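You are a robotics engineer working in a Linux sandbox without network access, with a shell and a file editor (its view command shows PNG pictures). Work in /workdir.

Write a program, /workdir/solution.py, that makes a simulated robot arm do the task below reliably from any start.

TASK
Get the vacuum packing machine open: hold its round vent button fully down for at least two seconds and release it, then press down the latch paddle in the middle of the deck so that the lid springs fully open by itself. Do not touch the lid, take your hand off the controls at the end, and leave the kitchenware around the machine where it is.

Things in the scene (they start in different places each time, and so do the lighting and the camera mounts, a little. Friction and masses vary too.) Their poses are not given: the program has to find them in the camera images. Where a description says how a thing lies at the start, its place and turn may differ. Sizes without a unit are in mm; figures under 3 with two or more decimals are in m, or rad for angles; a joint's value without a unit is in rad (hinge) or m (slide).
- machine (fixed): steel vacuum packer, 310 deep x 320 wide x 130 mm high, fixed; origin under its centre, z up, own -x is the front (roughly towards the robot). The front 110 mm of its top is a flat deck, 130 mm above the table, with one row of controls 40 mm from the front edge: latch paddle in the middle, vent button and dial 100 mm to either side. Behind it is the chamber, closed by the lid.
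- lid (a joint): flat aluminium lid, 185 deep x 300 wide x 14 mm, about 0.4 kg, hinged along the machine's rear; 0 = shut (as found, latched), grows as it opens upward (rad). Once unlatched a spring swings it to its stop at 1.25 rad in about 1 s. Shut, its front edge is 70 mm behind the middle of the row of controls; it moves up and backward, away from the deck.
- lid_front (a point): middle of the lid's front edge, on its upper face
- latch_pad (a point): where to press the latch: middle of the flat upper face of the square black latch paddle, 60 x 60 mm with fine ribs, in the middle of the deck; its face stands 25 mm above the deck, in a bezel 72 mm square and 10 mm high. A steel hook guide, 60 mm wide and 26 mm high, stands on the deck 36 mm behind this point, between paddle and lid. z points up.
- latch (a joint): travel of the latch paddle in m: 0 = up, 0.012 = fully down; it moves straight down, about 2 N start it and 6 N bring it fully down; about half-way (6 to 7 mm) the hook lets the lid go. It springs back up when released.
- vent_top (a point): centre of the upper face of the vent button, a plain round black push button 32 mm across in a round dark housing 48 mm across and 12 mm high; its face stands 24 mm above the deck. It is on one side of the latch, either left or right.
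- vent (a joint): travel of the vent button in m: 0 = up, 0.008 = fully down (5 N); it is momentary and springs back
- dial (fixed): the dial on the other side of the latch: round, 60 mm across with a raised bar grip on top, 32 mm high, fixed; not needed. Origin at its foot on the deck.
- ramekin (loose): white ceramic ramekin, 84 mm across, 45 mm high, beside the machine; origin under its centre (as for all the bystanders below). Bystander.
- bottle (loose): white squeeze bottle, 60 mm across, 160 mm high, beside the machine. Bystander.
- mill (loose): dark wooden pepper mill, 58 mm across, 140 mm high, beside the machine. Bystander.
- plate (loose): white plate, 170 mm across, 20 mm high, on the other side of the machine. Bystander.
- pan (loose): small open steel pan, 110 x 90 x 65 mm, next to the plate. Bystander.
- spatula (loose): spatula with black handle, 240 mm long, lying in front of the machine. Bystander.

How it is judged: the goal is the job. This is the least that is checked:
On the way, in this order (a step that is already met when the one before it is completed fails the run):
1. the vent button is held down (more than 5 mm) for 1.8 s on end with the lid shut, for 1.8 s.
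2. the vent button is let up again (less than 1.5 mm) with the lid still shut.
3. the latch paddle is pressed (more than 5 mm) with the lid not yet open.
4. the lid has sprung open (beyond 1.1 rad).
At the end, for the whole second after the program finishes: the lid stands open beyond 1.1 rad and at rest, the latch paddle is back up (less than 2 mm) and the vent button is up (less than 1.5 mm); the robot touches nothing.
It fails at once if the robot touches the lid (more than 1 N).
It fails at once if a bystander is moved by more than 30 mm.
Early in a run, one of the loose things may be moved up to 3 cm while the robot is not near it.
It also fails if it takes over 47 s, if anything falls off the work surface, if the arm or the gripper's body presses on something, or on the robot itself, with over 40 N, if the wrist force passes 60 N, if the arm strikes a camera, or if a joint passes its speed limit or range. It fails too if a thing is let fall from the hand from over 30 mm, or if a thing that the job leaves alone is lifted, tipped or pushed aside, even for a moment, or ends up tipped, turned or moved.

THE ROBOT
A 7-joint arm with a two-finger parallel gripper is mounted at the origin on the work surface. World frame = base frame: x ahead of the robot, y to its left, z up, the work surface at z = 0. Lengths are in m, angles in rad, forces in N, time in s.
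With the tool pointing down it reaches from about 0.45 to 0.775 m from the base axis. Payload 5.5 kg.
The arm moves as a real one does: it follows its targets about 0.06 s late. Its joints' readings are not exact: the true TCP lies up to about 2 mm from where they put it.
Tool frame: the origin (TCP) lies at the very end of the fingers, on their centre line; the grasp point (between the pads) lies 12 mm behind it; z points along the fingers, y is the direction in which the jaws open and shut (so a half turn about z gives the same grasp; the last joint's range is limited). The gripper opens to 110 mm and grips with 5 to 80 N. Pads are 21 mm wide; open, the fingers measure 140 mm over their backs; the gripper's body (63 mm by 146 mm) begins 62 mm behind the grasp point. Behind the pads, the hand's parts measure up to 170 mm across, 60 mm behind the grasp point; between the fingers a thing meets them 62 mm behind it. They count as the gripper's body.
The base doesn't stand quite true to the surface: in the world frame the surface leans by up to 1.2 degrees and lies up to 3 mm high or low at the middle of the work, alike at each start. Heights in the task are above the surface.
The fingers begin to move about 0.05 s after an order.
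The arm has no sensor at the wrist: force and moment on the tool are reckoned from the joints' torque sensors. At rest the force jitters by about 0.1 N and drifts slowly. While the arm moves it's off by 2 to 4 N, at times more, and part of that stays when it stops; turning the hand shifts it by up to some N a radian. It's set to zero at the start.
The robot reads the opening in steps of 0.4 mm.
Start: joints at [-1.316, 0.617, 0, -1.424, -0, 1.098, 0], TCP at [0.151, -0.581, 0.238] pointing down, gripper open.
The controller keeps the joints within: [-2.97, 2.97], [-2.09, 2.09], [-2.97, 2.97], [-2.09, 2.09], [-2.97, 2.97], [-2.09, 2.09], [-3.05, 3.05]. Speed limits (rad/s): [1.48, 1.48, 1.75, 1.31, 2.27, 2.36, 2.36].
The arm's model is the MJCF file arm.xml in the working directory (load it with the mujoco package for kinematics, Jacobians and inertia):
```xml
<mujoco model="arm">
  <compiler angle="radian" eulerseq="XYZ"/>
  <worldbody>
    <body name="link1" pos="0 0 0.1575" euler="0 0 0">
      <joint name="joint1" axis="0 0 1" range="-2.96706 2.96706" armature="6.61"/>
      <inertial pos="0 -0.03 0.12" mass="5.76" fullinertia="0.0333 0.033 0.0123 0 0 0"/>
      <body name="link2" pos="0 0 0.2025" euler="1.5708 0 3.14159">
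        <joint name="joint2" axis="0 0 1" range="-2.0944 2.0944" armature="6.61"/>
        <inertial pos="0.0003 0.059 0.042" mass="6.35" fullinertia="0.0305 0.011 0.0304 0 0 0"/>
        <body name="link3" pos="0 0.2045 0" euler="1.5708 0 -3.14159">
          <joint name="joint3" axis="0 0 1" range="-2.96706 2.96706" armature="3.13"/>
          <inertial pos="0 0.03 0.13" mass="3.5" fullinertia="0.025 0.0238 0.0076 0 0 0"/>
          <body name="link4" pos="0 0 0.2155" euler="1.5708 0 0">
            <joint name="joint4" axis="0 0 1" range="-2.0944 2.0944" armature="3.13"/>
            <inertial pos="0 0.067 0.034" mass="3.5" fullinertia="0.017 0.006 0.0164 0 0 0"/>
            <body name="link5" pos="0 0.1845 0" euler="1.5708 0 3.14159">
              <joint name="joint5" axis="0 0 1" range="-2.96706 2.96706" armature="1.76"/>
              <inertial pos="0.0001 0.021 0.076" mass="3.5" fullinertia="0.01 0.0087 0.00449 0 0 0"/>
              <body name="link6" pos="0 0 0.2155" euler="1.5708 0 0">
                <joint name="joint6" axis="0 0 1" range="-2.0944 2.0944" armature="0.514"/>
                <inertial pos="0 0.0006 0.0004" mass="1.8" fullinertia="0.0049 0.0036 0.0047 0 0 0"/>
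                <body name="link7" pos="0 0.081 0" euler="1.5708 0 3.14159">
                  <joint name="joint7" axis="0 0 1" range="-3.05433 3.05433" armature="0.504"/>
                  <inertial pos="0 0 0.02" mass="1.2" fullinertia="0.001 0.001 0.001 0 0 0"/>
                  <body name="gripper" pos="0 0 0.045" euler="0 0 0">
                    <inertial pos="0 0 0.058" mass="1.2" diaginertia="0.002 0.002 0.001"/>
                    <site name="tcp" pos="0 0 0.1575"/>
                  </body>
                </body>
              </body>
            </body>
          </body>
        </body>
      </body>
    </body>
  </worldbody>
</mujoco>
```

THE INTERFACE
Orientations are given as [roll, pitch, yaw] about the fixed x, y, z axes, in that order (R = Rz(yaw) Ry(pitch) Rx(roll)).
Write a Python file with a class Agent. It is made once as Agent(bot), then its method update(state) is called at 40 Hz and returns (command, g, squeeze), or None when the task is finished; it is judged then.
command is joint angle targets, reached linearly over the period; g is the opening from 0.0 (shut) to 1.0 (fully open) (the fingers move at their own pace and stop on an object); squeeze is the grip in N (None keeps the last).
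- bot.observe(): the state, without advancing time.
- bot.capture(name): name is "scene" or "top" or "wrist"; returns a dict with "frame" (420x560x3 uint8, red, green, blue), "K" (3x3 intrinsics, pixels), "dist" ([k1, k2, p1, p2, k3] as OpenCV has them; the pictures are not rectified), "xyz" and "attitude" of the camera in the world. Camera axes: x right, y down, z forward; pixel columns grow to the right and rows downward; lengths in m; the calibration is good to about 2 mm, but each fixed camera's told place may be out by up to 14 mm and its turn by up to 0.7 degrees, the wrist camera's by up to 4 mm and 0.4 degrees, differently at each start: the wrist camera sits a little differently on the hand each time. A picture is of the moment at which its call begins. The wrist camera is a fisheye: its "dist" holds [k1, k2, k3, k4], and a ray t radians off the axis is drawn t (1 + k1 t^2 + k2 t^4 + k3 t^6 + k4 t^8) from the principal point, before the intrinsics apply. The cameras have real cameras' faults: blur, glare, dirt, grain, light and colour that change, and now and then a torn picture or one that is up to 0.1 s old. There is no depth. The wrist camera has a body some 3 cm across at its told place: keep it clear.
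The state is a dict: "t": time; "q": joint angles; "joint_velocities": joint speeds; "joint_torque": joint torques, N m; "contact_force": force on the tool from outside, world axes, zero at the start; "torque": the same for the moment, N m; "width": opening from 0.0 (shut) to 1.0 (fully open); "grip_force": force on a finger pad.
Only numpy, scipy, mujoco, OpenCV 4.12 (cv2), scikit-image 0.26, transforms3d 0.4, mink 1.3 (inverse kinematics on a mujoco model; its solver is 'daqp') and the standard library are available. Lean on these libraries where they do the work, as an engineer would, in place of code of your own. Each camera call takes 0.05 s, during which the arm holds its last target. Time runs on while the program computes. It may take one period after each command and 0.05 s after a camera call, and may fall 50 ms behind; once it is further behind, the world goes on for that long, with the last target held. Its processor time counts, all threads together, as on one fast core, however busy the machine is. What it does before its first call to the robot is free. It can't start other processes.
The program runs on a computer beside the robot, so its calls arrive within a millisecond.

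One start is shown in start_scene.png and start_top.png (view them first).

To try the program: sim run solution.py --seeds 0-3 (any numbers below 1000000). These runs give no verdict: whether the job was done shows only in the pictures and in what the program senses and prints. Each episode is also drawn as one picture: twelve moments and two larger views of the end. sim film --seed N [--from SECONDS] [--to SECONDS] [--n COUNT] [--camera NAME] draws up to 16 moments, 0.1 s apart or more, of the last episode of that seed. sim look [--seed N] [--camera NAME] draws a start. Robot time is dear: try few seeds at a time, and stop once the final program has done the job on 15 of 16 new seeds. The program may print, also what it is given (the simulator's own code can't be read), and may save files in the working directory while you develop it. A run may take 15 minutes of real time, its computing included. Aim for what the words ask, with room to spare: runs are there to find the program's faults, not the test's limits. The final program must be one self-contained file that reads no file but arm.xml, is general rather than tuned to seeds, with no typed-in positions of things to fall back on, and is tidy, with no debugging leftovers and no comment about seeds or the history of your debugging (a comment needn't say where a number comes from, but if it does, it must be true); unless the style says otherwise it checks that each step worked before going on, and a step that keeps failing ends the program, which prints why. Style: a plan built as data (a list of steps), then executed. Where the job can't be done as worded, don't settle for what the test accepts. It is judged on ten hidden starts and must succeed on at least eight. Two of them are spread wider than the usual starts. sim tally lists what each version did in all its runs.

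View /workdir/start_scene.png

View /workdir/start_top.png

```bash
cd /workdir; ls -la; sim --help; nproc
```

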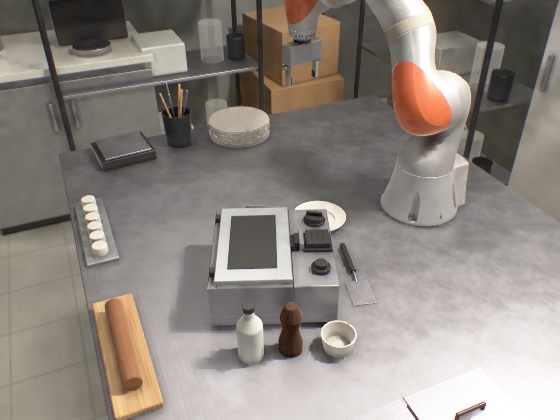

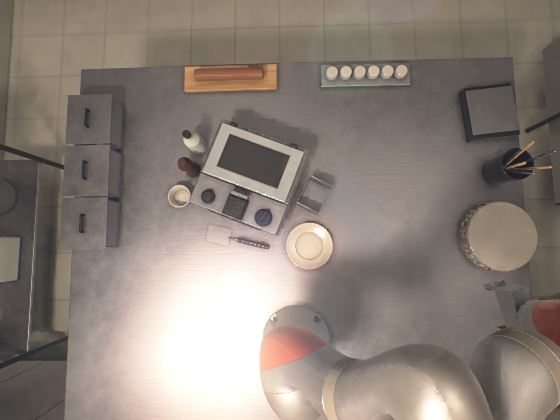

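```text
total 524
drwxr-xr-x  3 agent agent   4096 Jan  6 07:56 .
drwxr-xr-x 23 root  root    4096 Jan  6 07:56 ..
-rw-r--r--  1 agent agent   2241 Jan  1  1970 arm.xml
drwxr-xr-x  2 agent agent   4096 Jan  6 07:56 pics
-rw-r--r--  1 agent agent 279006 Jan  1  1970 start_scene.png
-rw-r--r--  1 agent agent 235381 Jan  1  1970 start_top.png
usage: sim [-h] {run,look,film,tally} ...

positional arguments:
  {run,look,film,tally}

options:
  -h, --help            show this help message and exit
4
```

```bash
cd /workdir; sim run --help; sim look --help; sim film --help; ls pics; for s in 1 2 3 4 5 6; do sim look --seed $s --camera top; done; sim look --seed 1 --camera wrist
```

```text
usage: sim run [-h] [--seeds SEEDS] [--film] program

positional arguments:
  program

options:
  -h, --help     show this help message and exit
  --seeds SEEDS
  --film
usage: sim look [-h] [--seed SEED] [--camera CAMERA]

options:
  -h, --help       show this help message and exit
  --seed SEED
  --camera CAMERA
usage: sim film [-h] [--seed SEED] [--from START] [--to STOP] [--n N]
                [--camera CAMERA]

options:
  -h, --help       show this help message and exit
  --seed SEED
  --from START
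  --to STOP
  --n N
  --camera CAMERA
picture: /workdir/pics/look_1.png
picture: /workdir/pics/look_2.png
picture: /workdir/pics/look_3.png
picture: /workdir/pics/look_4.png
picture: /workdir/pics/look_5.png
picture: /workdir/pics/look_6.png
picture: /workdir/pics/look_7.png
```

```bash
cd /workdir; python -c "
import cv2,numpy as np
I=[cv2.imread(f'pics/look_{i}.png') for i in range(1,8)]
print([i.shape for i in I])
cv2.imwrite('m.png',np.vstack([np.hstack(I[:3]),np.hstack(I[3:6])]))"
```

View /workdir/m.png

View /workdir/pics/look_7.png

```text
[(420, 560, 3), (420, 560, 3), (420, 560, 3), (420, 560, 3), (420, 560, 3), (420, 560, 3), (420, 560, 3)]
```

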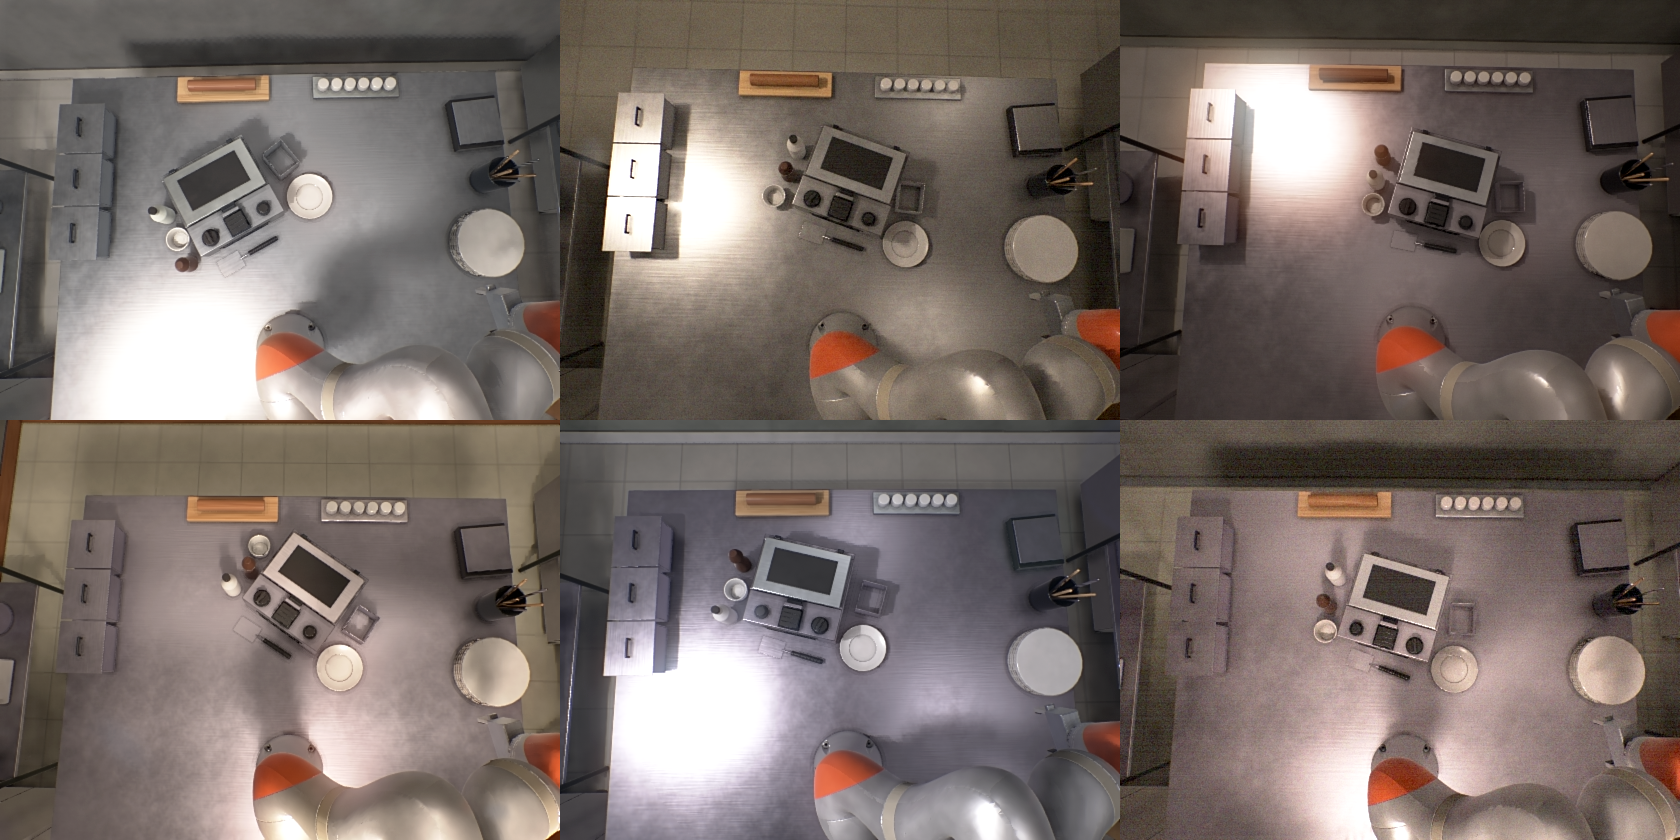

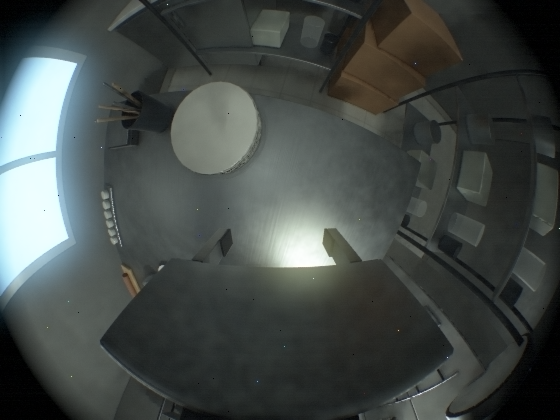

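```bash
cd /workdir; mkdir -p data; cat > grab.py <<'E'
import pickle,time,numpy as np
class Agent:
    def __init__(s,bot): s.bot=bot
    def update(s,st):
        d={n:s.bot.capture(n) for n in('top','scene','wrist')}
        d['state']=st
        pickle.dump(d,open(f'/workdir/data/start_{time.time():.3f}.pkl','wb'))
        np.set_printoptions(precision=4,suppress=True)
        for n in('top','scene','wrist'): print(n,{k:np.array(v) for k,v in d[n].items() if k!='frame'})
        print(st)
        return None
E
sim run grab.py --seeds 0-1; ls data
```

```text
seed 0: ran (1.45 s)
  peaks (forces smoothed over 0.04 s; joint_speed as a share of its limit): {'wrist_N': 0.02, 'joint_speed': 0.0}
  printed:
    top {'K': array([[341.5038,   0.    , 284.6538],
           [  0.    , 341.0225, 210.1738],
           [  0.    ,   0.    ,   1.    ]]), 'dist': array([-0.0514,  0.0587, -0.0005,  0.0008, -0.0193]), 'xyz': array([ 0.3394, -0.0049,  1.2489]), 'attitude': array([-3.0133,  0.0073, -1.5838])}
    scene {'K': array([[539.5833,   0.    , 279.5   ],
           [  0.    , 539.5833, 209.5   ],
           [  0.    ,   0.    ,   1.    ]]), 'dist': array([0., 0., 0., 0., 0.]), 'xyz': array([0.9756, 1.1465, 1.0195]), 'attitude': array([-2.2066, -0.0094,  2.7172])}
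    wrist {'K': array([[133.4375,   0.    , 280.375 ],
           [  0.    , 133.175 , 207.4437],
           [  0.    ,   0.    ,   1.    ]]), 'dist': array([ 0.1013, -0.0175,  0.    ,  0.    ]), 'xyz': array([ 0.1685, -0.6558,  0.3749]), 'attitude': array([ 2.8386, -0.0017, -2.8873])}
    {'t': 0.0, 'q': array([-1.316 ,  0.6173,  0.    , -1.4244, -0.    ,  1.0983,  0.    ]), 'joint_velocities': array([-0.0007, -0.0002, -0.0006, -0.0002,  0.0002,  0.    ,  0.0003]), 'joint_torque': array([ -0.6095, -59.8383,  -0.7757,  24.8098,  -0.6639,  -0.0261,
             0.0051]), 'contact_force': array([0., 0., 0.]), 'torque': array([-0.002 , -0.0013, -0.003 ]), 'grip_force': 0.0, 'width': 1.0015203619909503}
seed 1: ran (1.45 s)
  peaks (forces smoothed over 0.04 s; joint_speed as a share of its limit): {'wrist_N': 0.02, 'joint_speed': 0.0}
  printed:
    top {'K': array([[341.5038,   0.    , 284.6538],
           [  0.    , 341.0225, 210.1738],
           [  0.    ,   0.    ,   1.    ]]), 'dist': array([-0.0514,  0.0587, -0.0005,  0.0008, -0.0193]), 'xyz': array([0.3118, 0.0086, 1.2635]), 'attitude': array([-3.0036,  0.0173, -1.5904])}
    scene {'K': array([[539.5833,   0.    , 279.5   ],
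           [  0.    , 539.5833, 209.5   ],
           [  0.    ,   0.    ,   1.    ]]), 'dist': array([0., 0., 0., 0., 0.]), 'xyz': array([0.9822, 1.1278, 0.9733]), 'attitude': array([-2.2004, -0.002 ,  2.7115])}
    wrist {'K': array([[133.4375,   0.    , 280.375 ],
           [  0.    , 133.175 , 207.4437],
           [  0.    ,   0.    ,   1.    ]]), 'dist': array([ 0.1013, -0.0175,  0.    ,  0.    ]), 'xyz': array([ 0.1685, -0.6558,  0.3749]), 'attitude': array([ 2.8386, -0.0017, -2.8873])}
    {'t': 0.0, 'q': array([-1.316 ,  0.6173,  0.    , -1.4244,  0.    ,  1.0983, -0.    ]), 'joint_velocities': array([-0.0006,  0.0001,  0.0007,  0.0004,  0.0003, -0.0005,  0.0005]), 'joint_torque': array([ -0.6088, -59.8328,  -0.773 ,  24.8164,  -0.659 ,  -0.024 ,
             0.005 ]), 'contact_force': array([0., 0., 0.]), 'torque': array([ 0.003 , -0.0068,  0.002 ]), 'grip_force': 0.0, 'width': 1.0015203619909503}
2 run
start_1799222334.917.pkl
start_1799222335.612.pkl
```

```bash
cd /workdir; cat > t1.py <<'E'
import pickle,glob,numpy as np,cv2,mujoco
from scipy.spatial.transform import Rotation as Ro
np.set_printoptions(precision=4,suppress=True)
m=mujoco.MjModel.from_xml_path('arm.xml');d=mujoco.MjData(m)
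out=[]
for f in sorted(glob.glob('data/start_*')):
    D=pickle.load(open(f,'rb'))
    d.qpos[:]=D['state']['q'];mujoco.mj_kinematics(m,d)
    R=d.site_xmat[0].reshape(3,3);p=d.site_xpos[0]
    w=D['wrist'];print(p,R,R.T@(w['xyz']-p),R.T@Ro.from_euler('xyz',w['attitude']).as_matrix(),sep='\n')
    row=[]
    for n in('top','scene'):
        c=D[n];Rc=Ro.from_euler('xyz',c['attitude']).as_matrix()
        X,Y=np.meshgrid(np.arange(.9,.2,-.001),np.arange(.5,-.2,-.001),indexing='ij')
        P=(np.stack([X,Y,0*X+.144],-1).reshape(-1,3)-c['xyz'])@Rc
        uv=cv2.projectPoints(P,np.zeros(3),np.zeros(3),np.array(c['K']),np.array(c['dist']))[0].reshape(*X.shape,2).astype('f4')
        row.append(cv2.remap(c['frame'],uv,None,cv2.INTER_CUBIC)[...,::-1])
    out.append(np.hstack(row))
cv2.imwrite('m.png',np.vstack(out))
E
python t1.py
```

View /workdir/m.png

```text
[ 0.1512 -0.5807  0.2375]
[[-0.252   0.9677  0.0004]
 [ 0.9677  0.252  -0.0015]
 [-0.0016  0.     -1.    ]]
[-0.0773 -0.0022 -0.1372]
[[ 0.0005  0.954   0.2999]
 [-1.      0.001  -0.0015]
 [-0.0017 -0.2999  0.954 ]]
[ 0.1512 -0.5807  0.2375]
[[-0.252   0.9677  0.0004]
 [ 0.9677  0.252  -0.0015]
 [-0.0016  0.     -1.    ]]
[-0.0773 -0.0022 -0.1372]
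[[ 0.0005  0.954   0.2999]
 [-1.      0.001  -0.0015]
 [-0.0017 -0.2999  0.954 ]]
```

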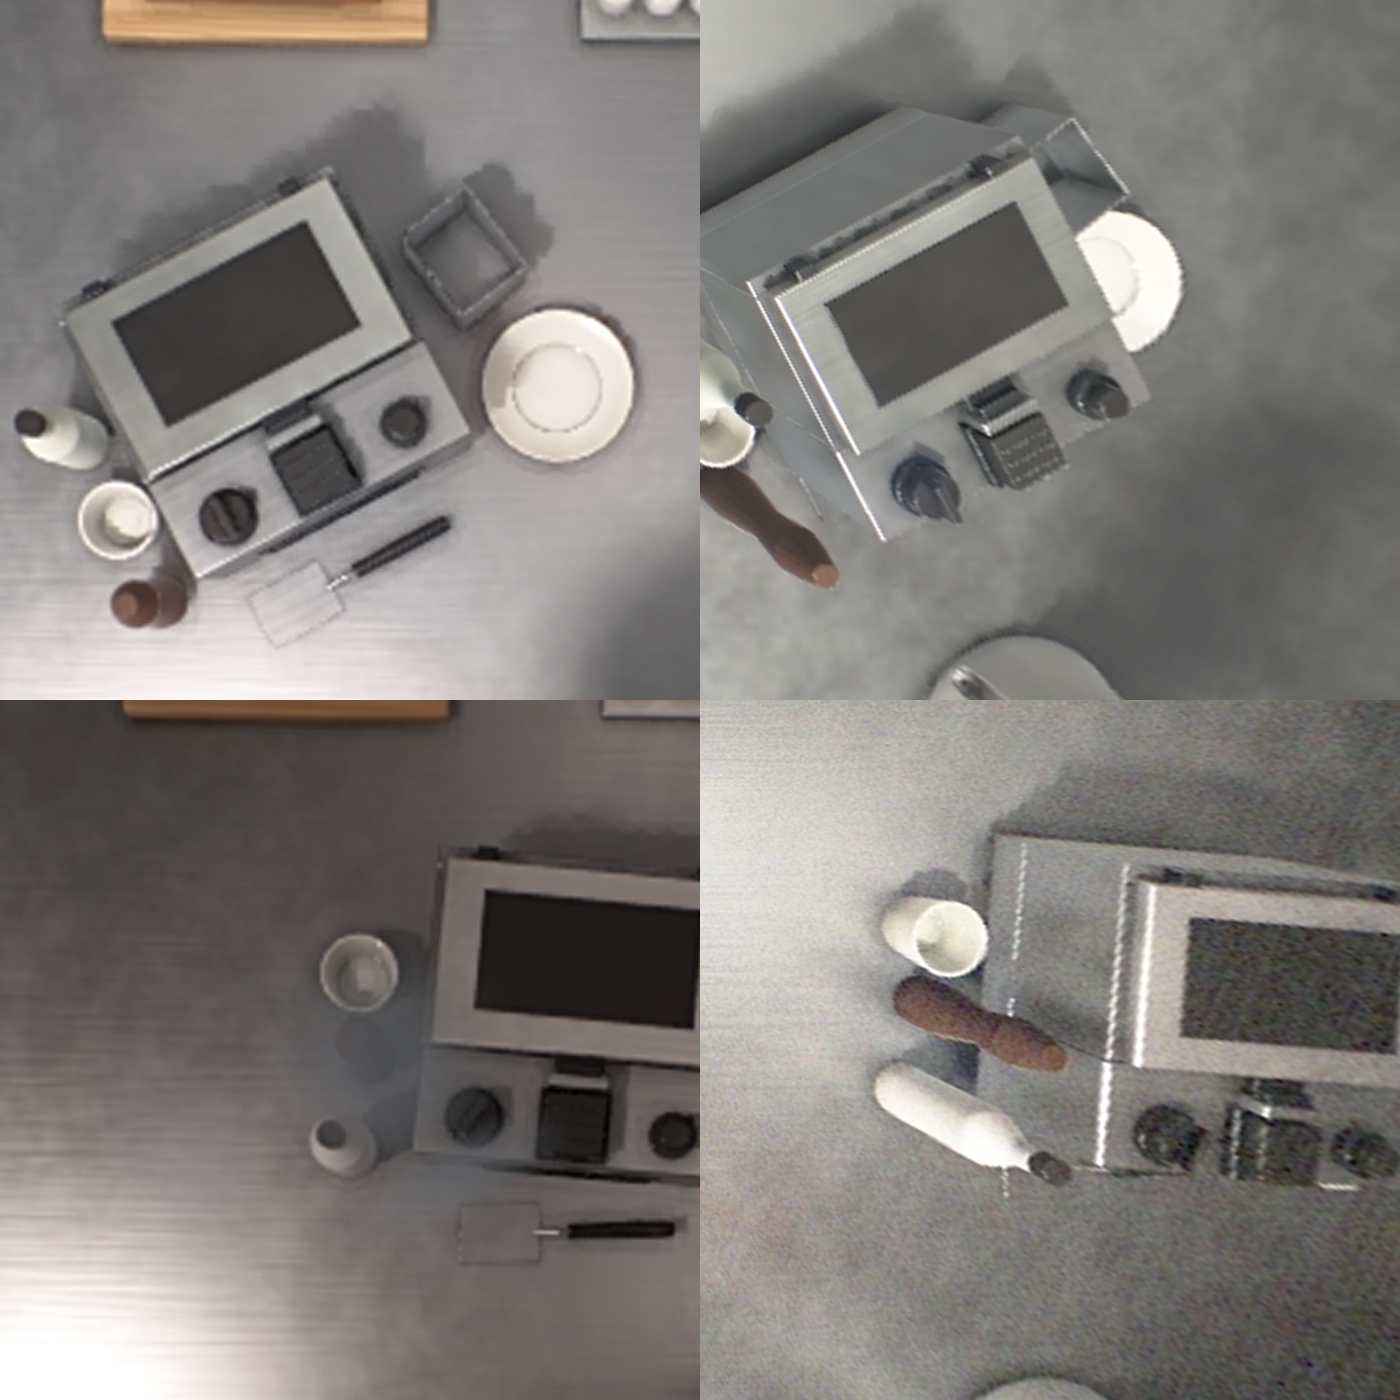

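```bash
cd /workdir; rm pics/look_*; mkdir -p looks; for s in $(seq 10 49); do f=$(sim look --seed $s --camera top | awk '{print $2}'); mv $f looks/top_$s.png; done; python -c "
import cv2,numpy as np
I=[cv2.imread(f'looks/top_{i}.png')[80:320,120:420] for i in range(10,50)]
cv2.imwrite('m.png',np.vstack([np.hstack(I[k:k+7]+[I[0]*0]*(7-len(I[k:k+7]))) for k in range(0,40,7)]))"
```

View /workdir/m.png

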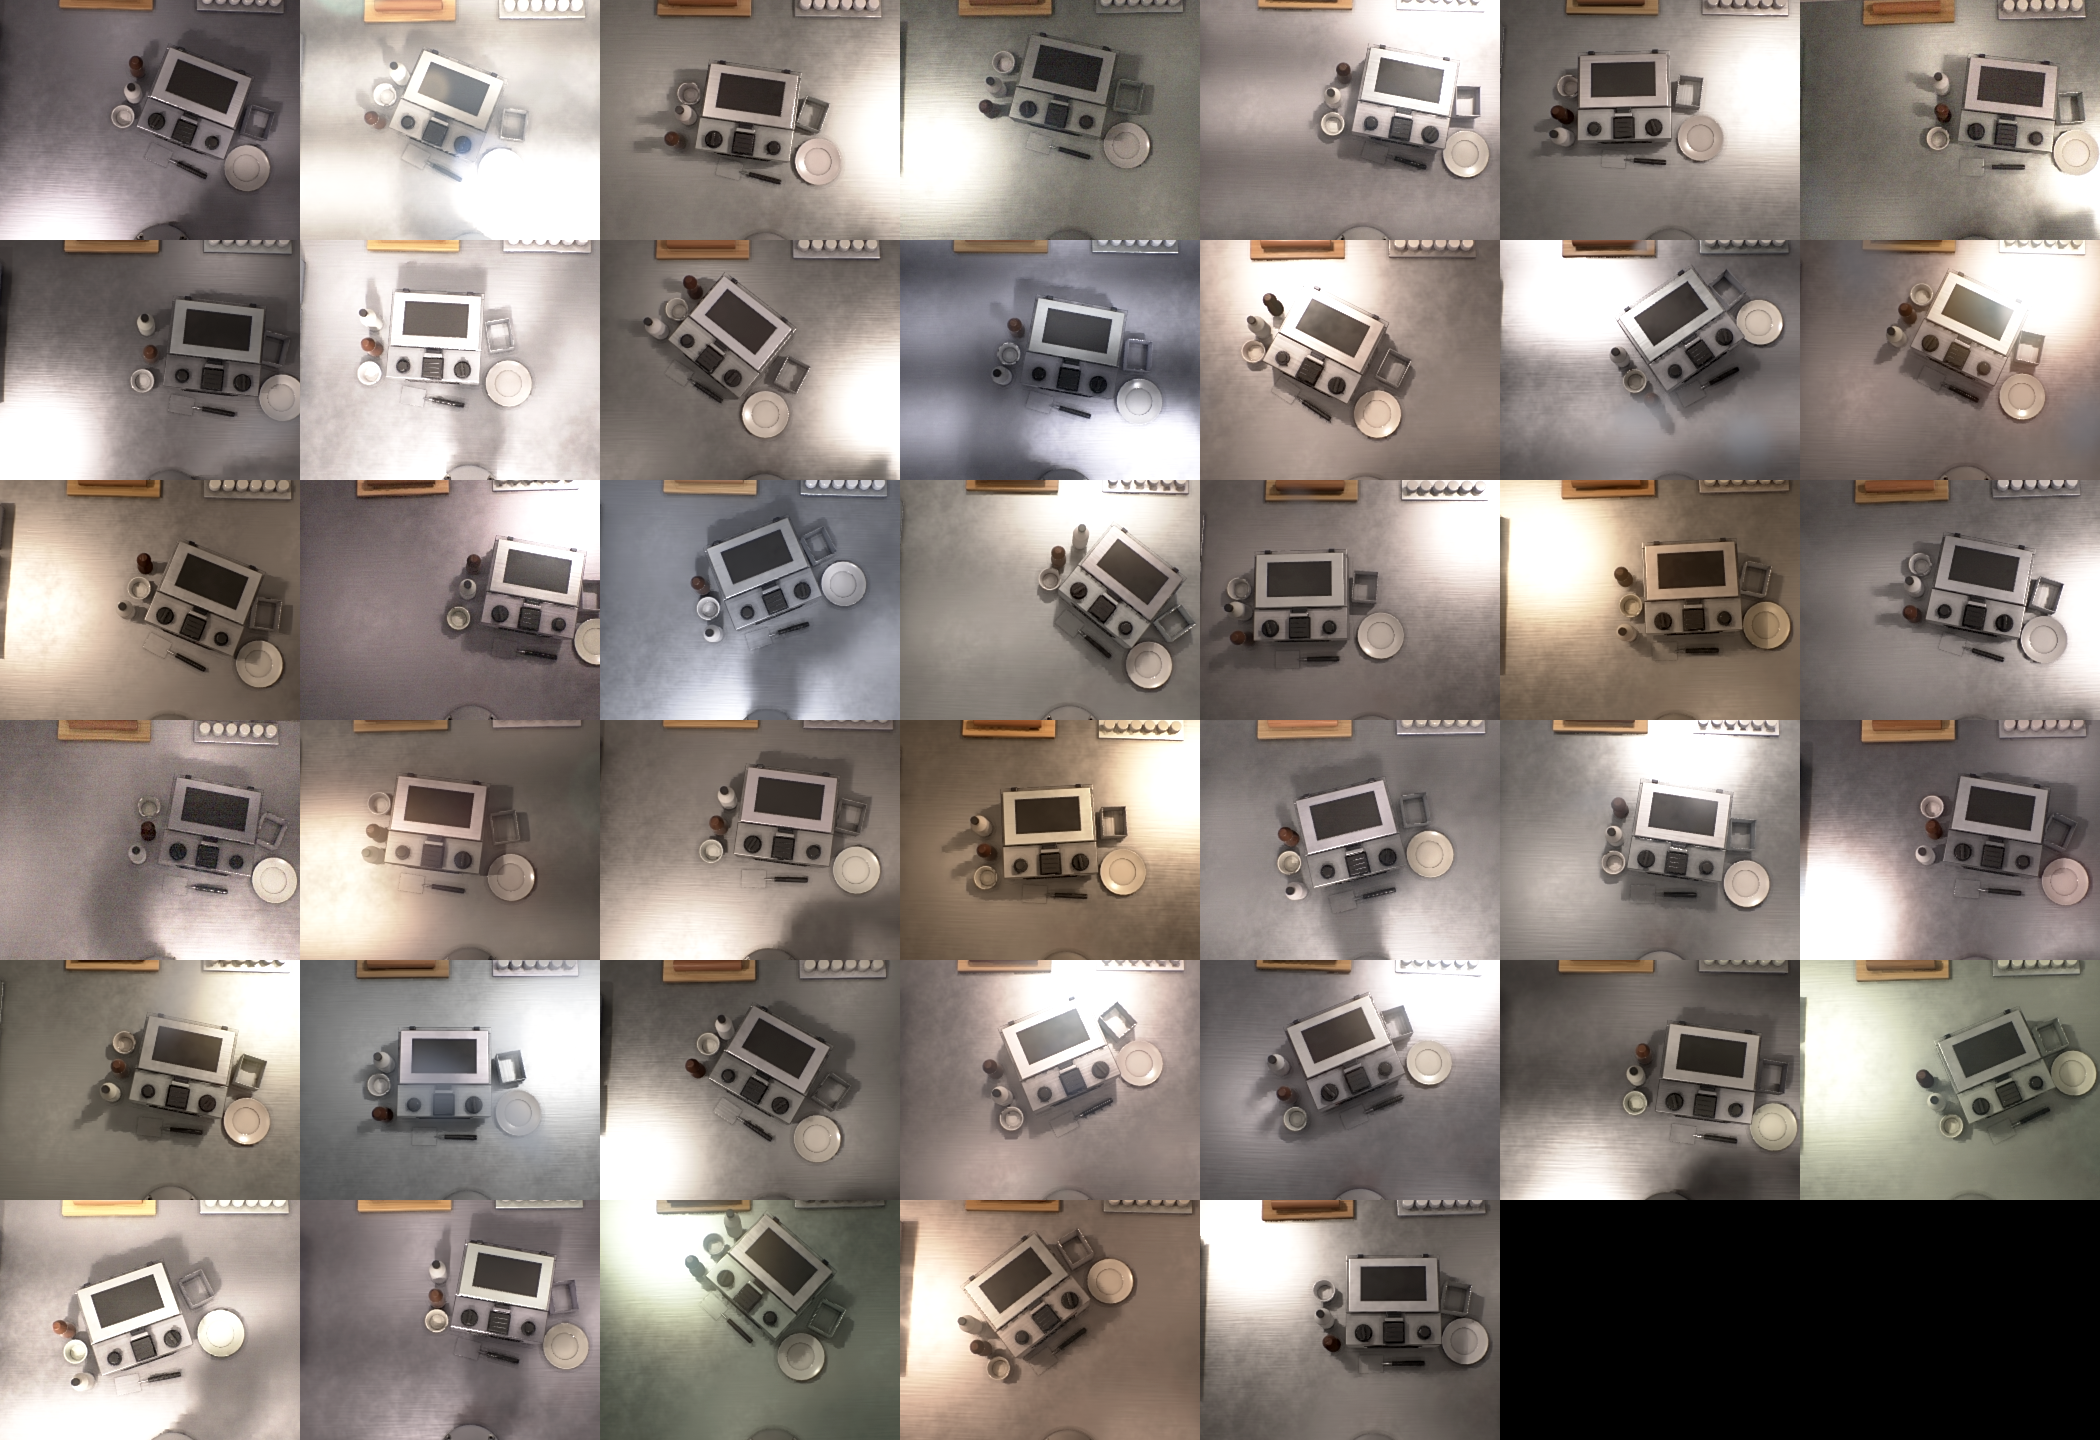

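```bash
cd /workdir; cat > solution.py <<'E'
"""Open the vacuum packer: hold the vent button, release it, press the latch paddle."""
from dataclasses import dataclass, replace

import cv2
import mink
import mujoco
import numpy as np
from scipy.optimize import least_squares
from scipy.spatial.transform import Rotation

DT = 1 / 40
UP = np.array([0.0, 0.0, 1.0])
SPEED_LIMITS = np.array([1.48, 1.48, 1.75, 1.31, 2.27, 2.36, 2.36])

DECK = 0.130
ROW_Y = 0.100
LID_TOP = DECK + 0.014
LID_FRONT, LID_DEPTH, LID_WIDTH = 0.070, 0.185, 0.300
WINDOW_DEPTH, WINDOW_WIDTH = 0.115, 0.220
BEZEL, BEZEL_HEIGHT = 0.072, 0.010
VENT_RADIUS, DIAL_RADIUS, KNOB_HEIGHT = 0.024, 0.030, 0.012


class StepFailed(Exception):
    pass


@dataclass(frozen=True)
class Machine:
    x: float
    y: float
    z: float
    yaw: float

    def turn(self, vectors):
        return Rotation.from_euler("z", self.yaw).apply(vectors)

    def to_world(self, points):
        return self.turn(points) + (self.x, self.y, self.z)


class View:
    def __init__(self, shot, fisheye):
        self.gray = cv2.cvtColor(shot["frame"], cv2.COLOR_RGB2GRAY).astype(np.float32)
        self.K, self.dist = np.array(shot["K"], float), np.array(shot["dist"], float)
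        self.xyz = np.array(shot["xyz"], float)
        self.R = Rotation.from_euler("xyz", shot["attitude"]).as_matrix()
        self.fisheye = fisheye

    def pixels(self, points):
        local = ((points - self.xyz) @ self.R).reshape(-1, 1, 3)
        if self.fisheye:
            uv = cv2.fisheye.distortPoints(local[..., :2] / local[..., 2:], self.K, self.dist)
        else:
            uv = cv2.projectPoints(local, np.zeros(3), np.zeros(3), self.K, self.dist)[0]
        return uv.reshape(*points.shape[:-1], 2)

    def sample(self, points):
        uv = self.pixels(points).astype(np.float32)
        return np.log(cv2.remap(self.gray, uv, None, cv2.INTER_LINEAR,
                                borderMode=cv2.BORDER_REPLICATE) + 20)


def rectangle(x, depth, width, z, spacing):
    points, normals = [], []
    for sign in (-1, 1):
        for s in np.arange(spacing / 2, width, spacing) - width / 2:
            points.append((x + sign * depth / 2, s, z))
            normals.append((sign, 0, 0))
        for s in np.arange(spacing / 2, depth, spacing) - depth / 2:
            points.append((x + s, sign * width / 2, z))
            normals.append((0, sign, 0))
    return np.array(points), np.array(normals, float)


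def circle(y, radius, z, count=32):
    angles = np.linspace(0, 2 * np.pi, count, endpoint=False)
    normals = np.stack([np.cos(angles), np.sin(angles), 0 * angles], 1)
    return (0, y, z) + radius * normals, normals


def search(view, xs, ys, yaws):
    cell = xs[1] - xs[0]
    reach = int(0.26 / cell)
    grid_x = xs[0] + cell * np.arange(-reach, len(xs) + reach)
    grid_y = ys[0] + cell * np.arange(-reach, len(ys) + reach)
    grid = np.stack(np.broadcast_arrays(grid_x[:, None], grid_y[None], LID_TOP), -1)
    plan = cv2.GaussianBlur(view.sample(grid), (0, 0), 1.0)
    gradient = np.stack(np.gradient(plan), -1)
    gradient /= np.linalg.norm(gradient, axis=-1, keepdims=True) + 0.03
    radius = (VENT_RADIUS + DIAL_RADIUS) / 2
    parts = [rectangle(LID_FRONT + LID_DEPTH / 2, WINDOW_DEPTH, WINDOW_WIDTH, 0, 0.012),
             rectangle(0, BEZEL, BEZEL, 0, 0.012), circle(ROW_Y, radius, 0, 16), circle(-ROW_Y, radius, 0, 16)]
    points, normals = (np.vstack(a) for a in zip(*parts))
    best = (-np.inf, None)
    for yaw in yaws:
        turned = Machine(0, 0, 0, yaw)
        cells = np.rint(turned.turn(points)[:, :2] / cell).astype(int) + reach
        along = turned.turn(normals)[:, :2].astype(np.float32)
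        score = np.zeros((len(xs), len(ys)), np.float32)
        for (i, j), n in zip(cells, along):
            patch = gradient[i:i + len(xs), j:j + len(ys)]
            score += patch[..., 0] * n[0] + patch[..., 1] * n[1]
        i, j = np.unravel_index(score.argmax(), score.shape)
        if score[i, j] / len(points) > best[0]:
            best = (score[i, j] / len(points), Machine(xs[i], ys[j], 0.0, yaw))
    return best


class Arm:
    def __init__(self):
        self.model = mujoco.MjModel.from_xml_path("arm.xml")
        self.config = mink.Configuration(self.model)
        self.tool = mink.FrameTask("tcp", "site", position_cost=1.0, orientation_cost=0.5)
        self.elbow = mink.PostureTask(self.model, cost=[0, 0, 0.1, 0, 0, 0, 0])
        self.elbow.set_target(np.zeros(7))
        self.limits = [mink.ConfigurationLimit(self.model, min_distance_from_limits=0.04)]

    def tcp(self, q):
        self.config.update(q)
        return self.config.get_transform_frame_to_world("tcp", "site").translation().copy()

    def solve(self, position, heading, seed, iterations=30):
        rotation = mink.SO3.from_rpy_radians(np.pi, 0.0, heading + np.pi)
        self.tool.set_target(mink.SE3.from_rotation_and_translation(rotation, position))
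        self.config.update(seed)
        for _ in range(iterations):
            step = mink.solve_ik(self.config, [self.tool, self.elbow], 1.0, "daqp", damping=1e-5, limits=self.limits)
            self.config.integrate_inplace(step, 1.0)
            if np.abs(step).max() < 1e-5:
                break
        return self.config.q.copy()
E
cat > t2.py <<'E'
from solution import *
import time,pickle,glob
D=pickle.load(open(sorted(glob.glob('data/start_*'))[0],'rb'))
c=dict(D['top']);c['xyz']=[.33,0,1.25];c['attitude']=[-3.01,0.01,-1.58]
for s in range(10,50):
    c['frame']=cv2.imread(f'looks/top_{s}.png')[...,::-1].copy()
    t=time.process_time()
    sc,m=search(View(c,False),np.arange(.25,.8,.005),np.arange(-.45,.45,.005),np.radians(np.arange(-75,76,3)))
    print(s,round(float(sc),2),np.round([m.x,m.y,np.hypot(m.x,m.y),np.degrees(m.yaw),np.degrees(m.yaw-np.arctan2(m.y,m.x))],3),round(time.process_time()-t,2))
a=Arm()
for r in(.40,.42,.45,.5,.6):
  for z in(.14,.2,.3,.35):
    q=a.solve(np.array([r,0,z]),0,np.array([0,.6,0,-1.4,0,1.1,0]));print(r,z,q.round(2),a.tcp(q).round(4))
E
python t2.py
```

```text
10 0.86 [  0.475  -0.055   0.478 -21.    -14.395] 0.18
11 0.79 [  0.47    0.11    0.483 -24.    -37.173] 0.18
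12 0.87 [  0.435   0.08    0.442  -9.    -19.421] 0.17
13 0.86 [  0.53    0.035   0.531 -12.    -15.778] 0.18
14 0.81 [  0.48   -0.105   0.491 -12.      0.339] 0.17
15 0.86 [  0.49    0.145   0.511   0.    -16.484] 0.16
16 0.85 [ 0.46  -0.125  0.477 -6.     9.202] 0.17
17 0.85 [ 0.45  -0.145  0.473 -9.     8.86 ] 0.17
18 0.85 [  0.49    0.115   0.503  -3.    -16.208] 0.17
19 0.87 [  0.515   0.19    0.549 -39.    -59.251] 0.17
20 0.88 [  0.45   0.     0.45 -12.   -12.  ] 0.17
21 0.83 [  0.475   0.195   0.513 -27.    -49.319] 0.17
22 0.85 [ 0.53  -0.1    0.539 33.    43.685] 0.18
23 0.78 [  0.525   0.035   0.526 -24.    -27.814] 0.18
24 0.87 [  0.42   -0.08    0.428 -24.    -13.216] 0.18
25 0.84 [  0.445  -0.2     0.488 -12.     12.201] 0.17
26 0.86 [ 5.0500e-01 -2.0000e-02  5.0500e-01  2.1000e+01  2.3268e+01] 0.16
27 0.88 [  0.48   -0.11    0.492 -39.    -26.093] 0.17
28 0.85 [  0.42    0.225   0.476   0.    -28.179] 0.18
29 0.84 [ 0.445 -0.085  0.453  3.    13.814] 0.19
30 0.88 [  0.455  -0.02    0.455 -12.     -9.483] 0.2
31 0.86 [  0.455  -0.125   0.472 -12.      3.362] 0.18
32 0.8 [  0.46    0.115   0.474  -6.    -20.036] 0.17
33 0.84 [ 0.49  -0.05   0.493 -9.    -3.174] 0.16
34 0.86 [ 0.435  0.06   0.439  3.    -4.853] 0.16
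35 0.85 [ 0.435  0.035  0.436 12.     7.4  ] 0.16
36 0.83 [ 0.435 -0.025  0.436 -9.    -5.711] 0.16
37 0.85 [ 0.455 -0.08   0.462 -9.     0.972] 0.17
38 0.87 [  0.455  -0.03    0.456 -12.     -8.228] 0.17
39 0.76 [  0.43    0.08    0.437   0.    -10.539] 0.16
40 0.87 [  0.48    0.045   0.482 -30.    -35.356] 0.17
41 0.73 [ 5.0500e-01 -1.0000e-02  5.0500e-01  2.1000e+01  2.2134e+01] 0.17
42 0.81 [ 0.51   0.035  0.511 24.    20.074] 0.17
43 0.86 [ 0.43  -0.12   0.446 -9.     6.593] 0.17
44 0.84 [ 0.46  -0.13   0.478 21.    36.781] 0.17
45 0.87 [ 0.42   0.08   0.428 18.     7.216] 0.17
46 0.86 [  0.505  -0.1     0.515 -12.     -0.799] 0.16
47 0.81 [  0.59    0.065   0.594 -42.    -48.287] 0.16
48 0.85 [ 0.52   0.07   0.525 39.    31.333] 0.17
49 0.87 [ 0.47  -0.085  0.478  0.    10.251] 0.18
0.4 0.14 [-0.    0.43 -0.   -2.05 -0.    0.68  0.  ] [ 0.4146 -0.      0.1423]
0.4 0.2 [-0.    0.29 -0.   -2.05 -0.    0.81  0.  ] [ 0.4043 -0.      0.2013]
0.4 0.3 [-0.    0.12 -0.   -1.96 -0.    1.07  0.  ] [ 0.4 -0.   0.3]
0.4 0.35 [-0.    0.07 -0.   -1.88 -0.    1.2   0.  ] [0.4  0.   0.35]
0.42 0.14 [-0.    0.43 -0.   -2.05 -0.    0.65  0.  ] [ 0.42 -0.    0.14]
0.42 0.2 [-0.    0.32 -0.   -2.02 -0.    0.81  0.  ] [ 0.42 -0.    0.2 ]
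0.42 0.3 [-0.    0.16 -0.   -1.9  -0.    1.07  0.  ] [ 0.42 -0.    0.3 ]
0.42 0.35 [-0.    0.11 -0.   -1.83 -0.    1.2   0.  ] [ 0.42 -0.    0.35]
0.45 0.14 [-0.    0.48  0.   -1.97 -0.    0.69  0.  ] [0.45 0.   0.14]
0.45 0.2 [-0.    0.37  0.   -1.93 -0.    0.84  0.  ] [ 0.45 -0.    0.2 ]
0.45 0.3 [-0.    0.23 -0.   -1.82 -0.    1.09  0.  ] [0.45 0.   0.3 ]
0.45 0.35 [-0.    0.18 -0.   -1.75 -0.    1.21  0.  ] [0.45 0.   0.35]
0.5 0.14 [ 0.    0.57 -0.   -1.82 -0.    0.76  0.  ] [ 0.5  -0.    0.14]
0.5 0.2 [-0.    0.47  0.   -1.78 -0.    0.89  0.  ] [ 0.5 -0.   0.2]
0.5 0.3 [-0.    0.34 -0.   -1.68 -0.    1.12  0.  ] [0.5 0.  0.3]
0.5 0.35 [-0.    0.29 -0.   -1.61 -0.    1.24  0.  ] [0.5  0.   0.35]
0.6 0.14 [ 0.    0.74  0.   -1.49 -0.    0.91  0.  ] [0.6  0.   0.14]
0.6 0.2 [ 0.    0.66 -0.   -1.45 -0.    1.02  0.  ] [ 0.6 -0.   0.2]
0.6 0.3 [ 0.    0.56  0.   -1.35 -0.    1.23  0.  ] [ 0.6 -0.   0.3]
0.6 0.35 [ 0.    0.52  0.   -1.27 -0.    1.34  0.  ] [ 0.6  -0.    0.35]
```

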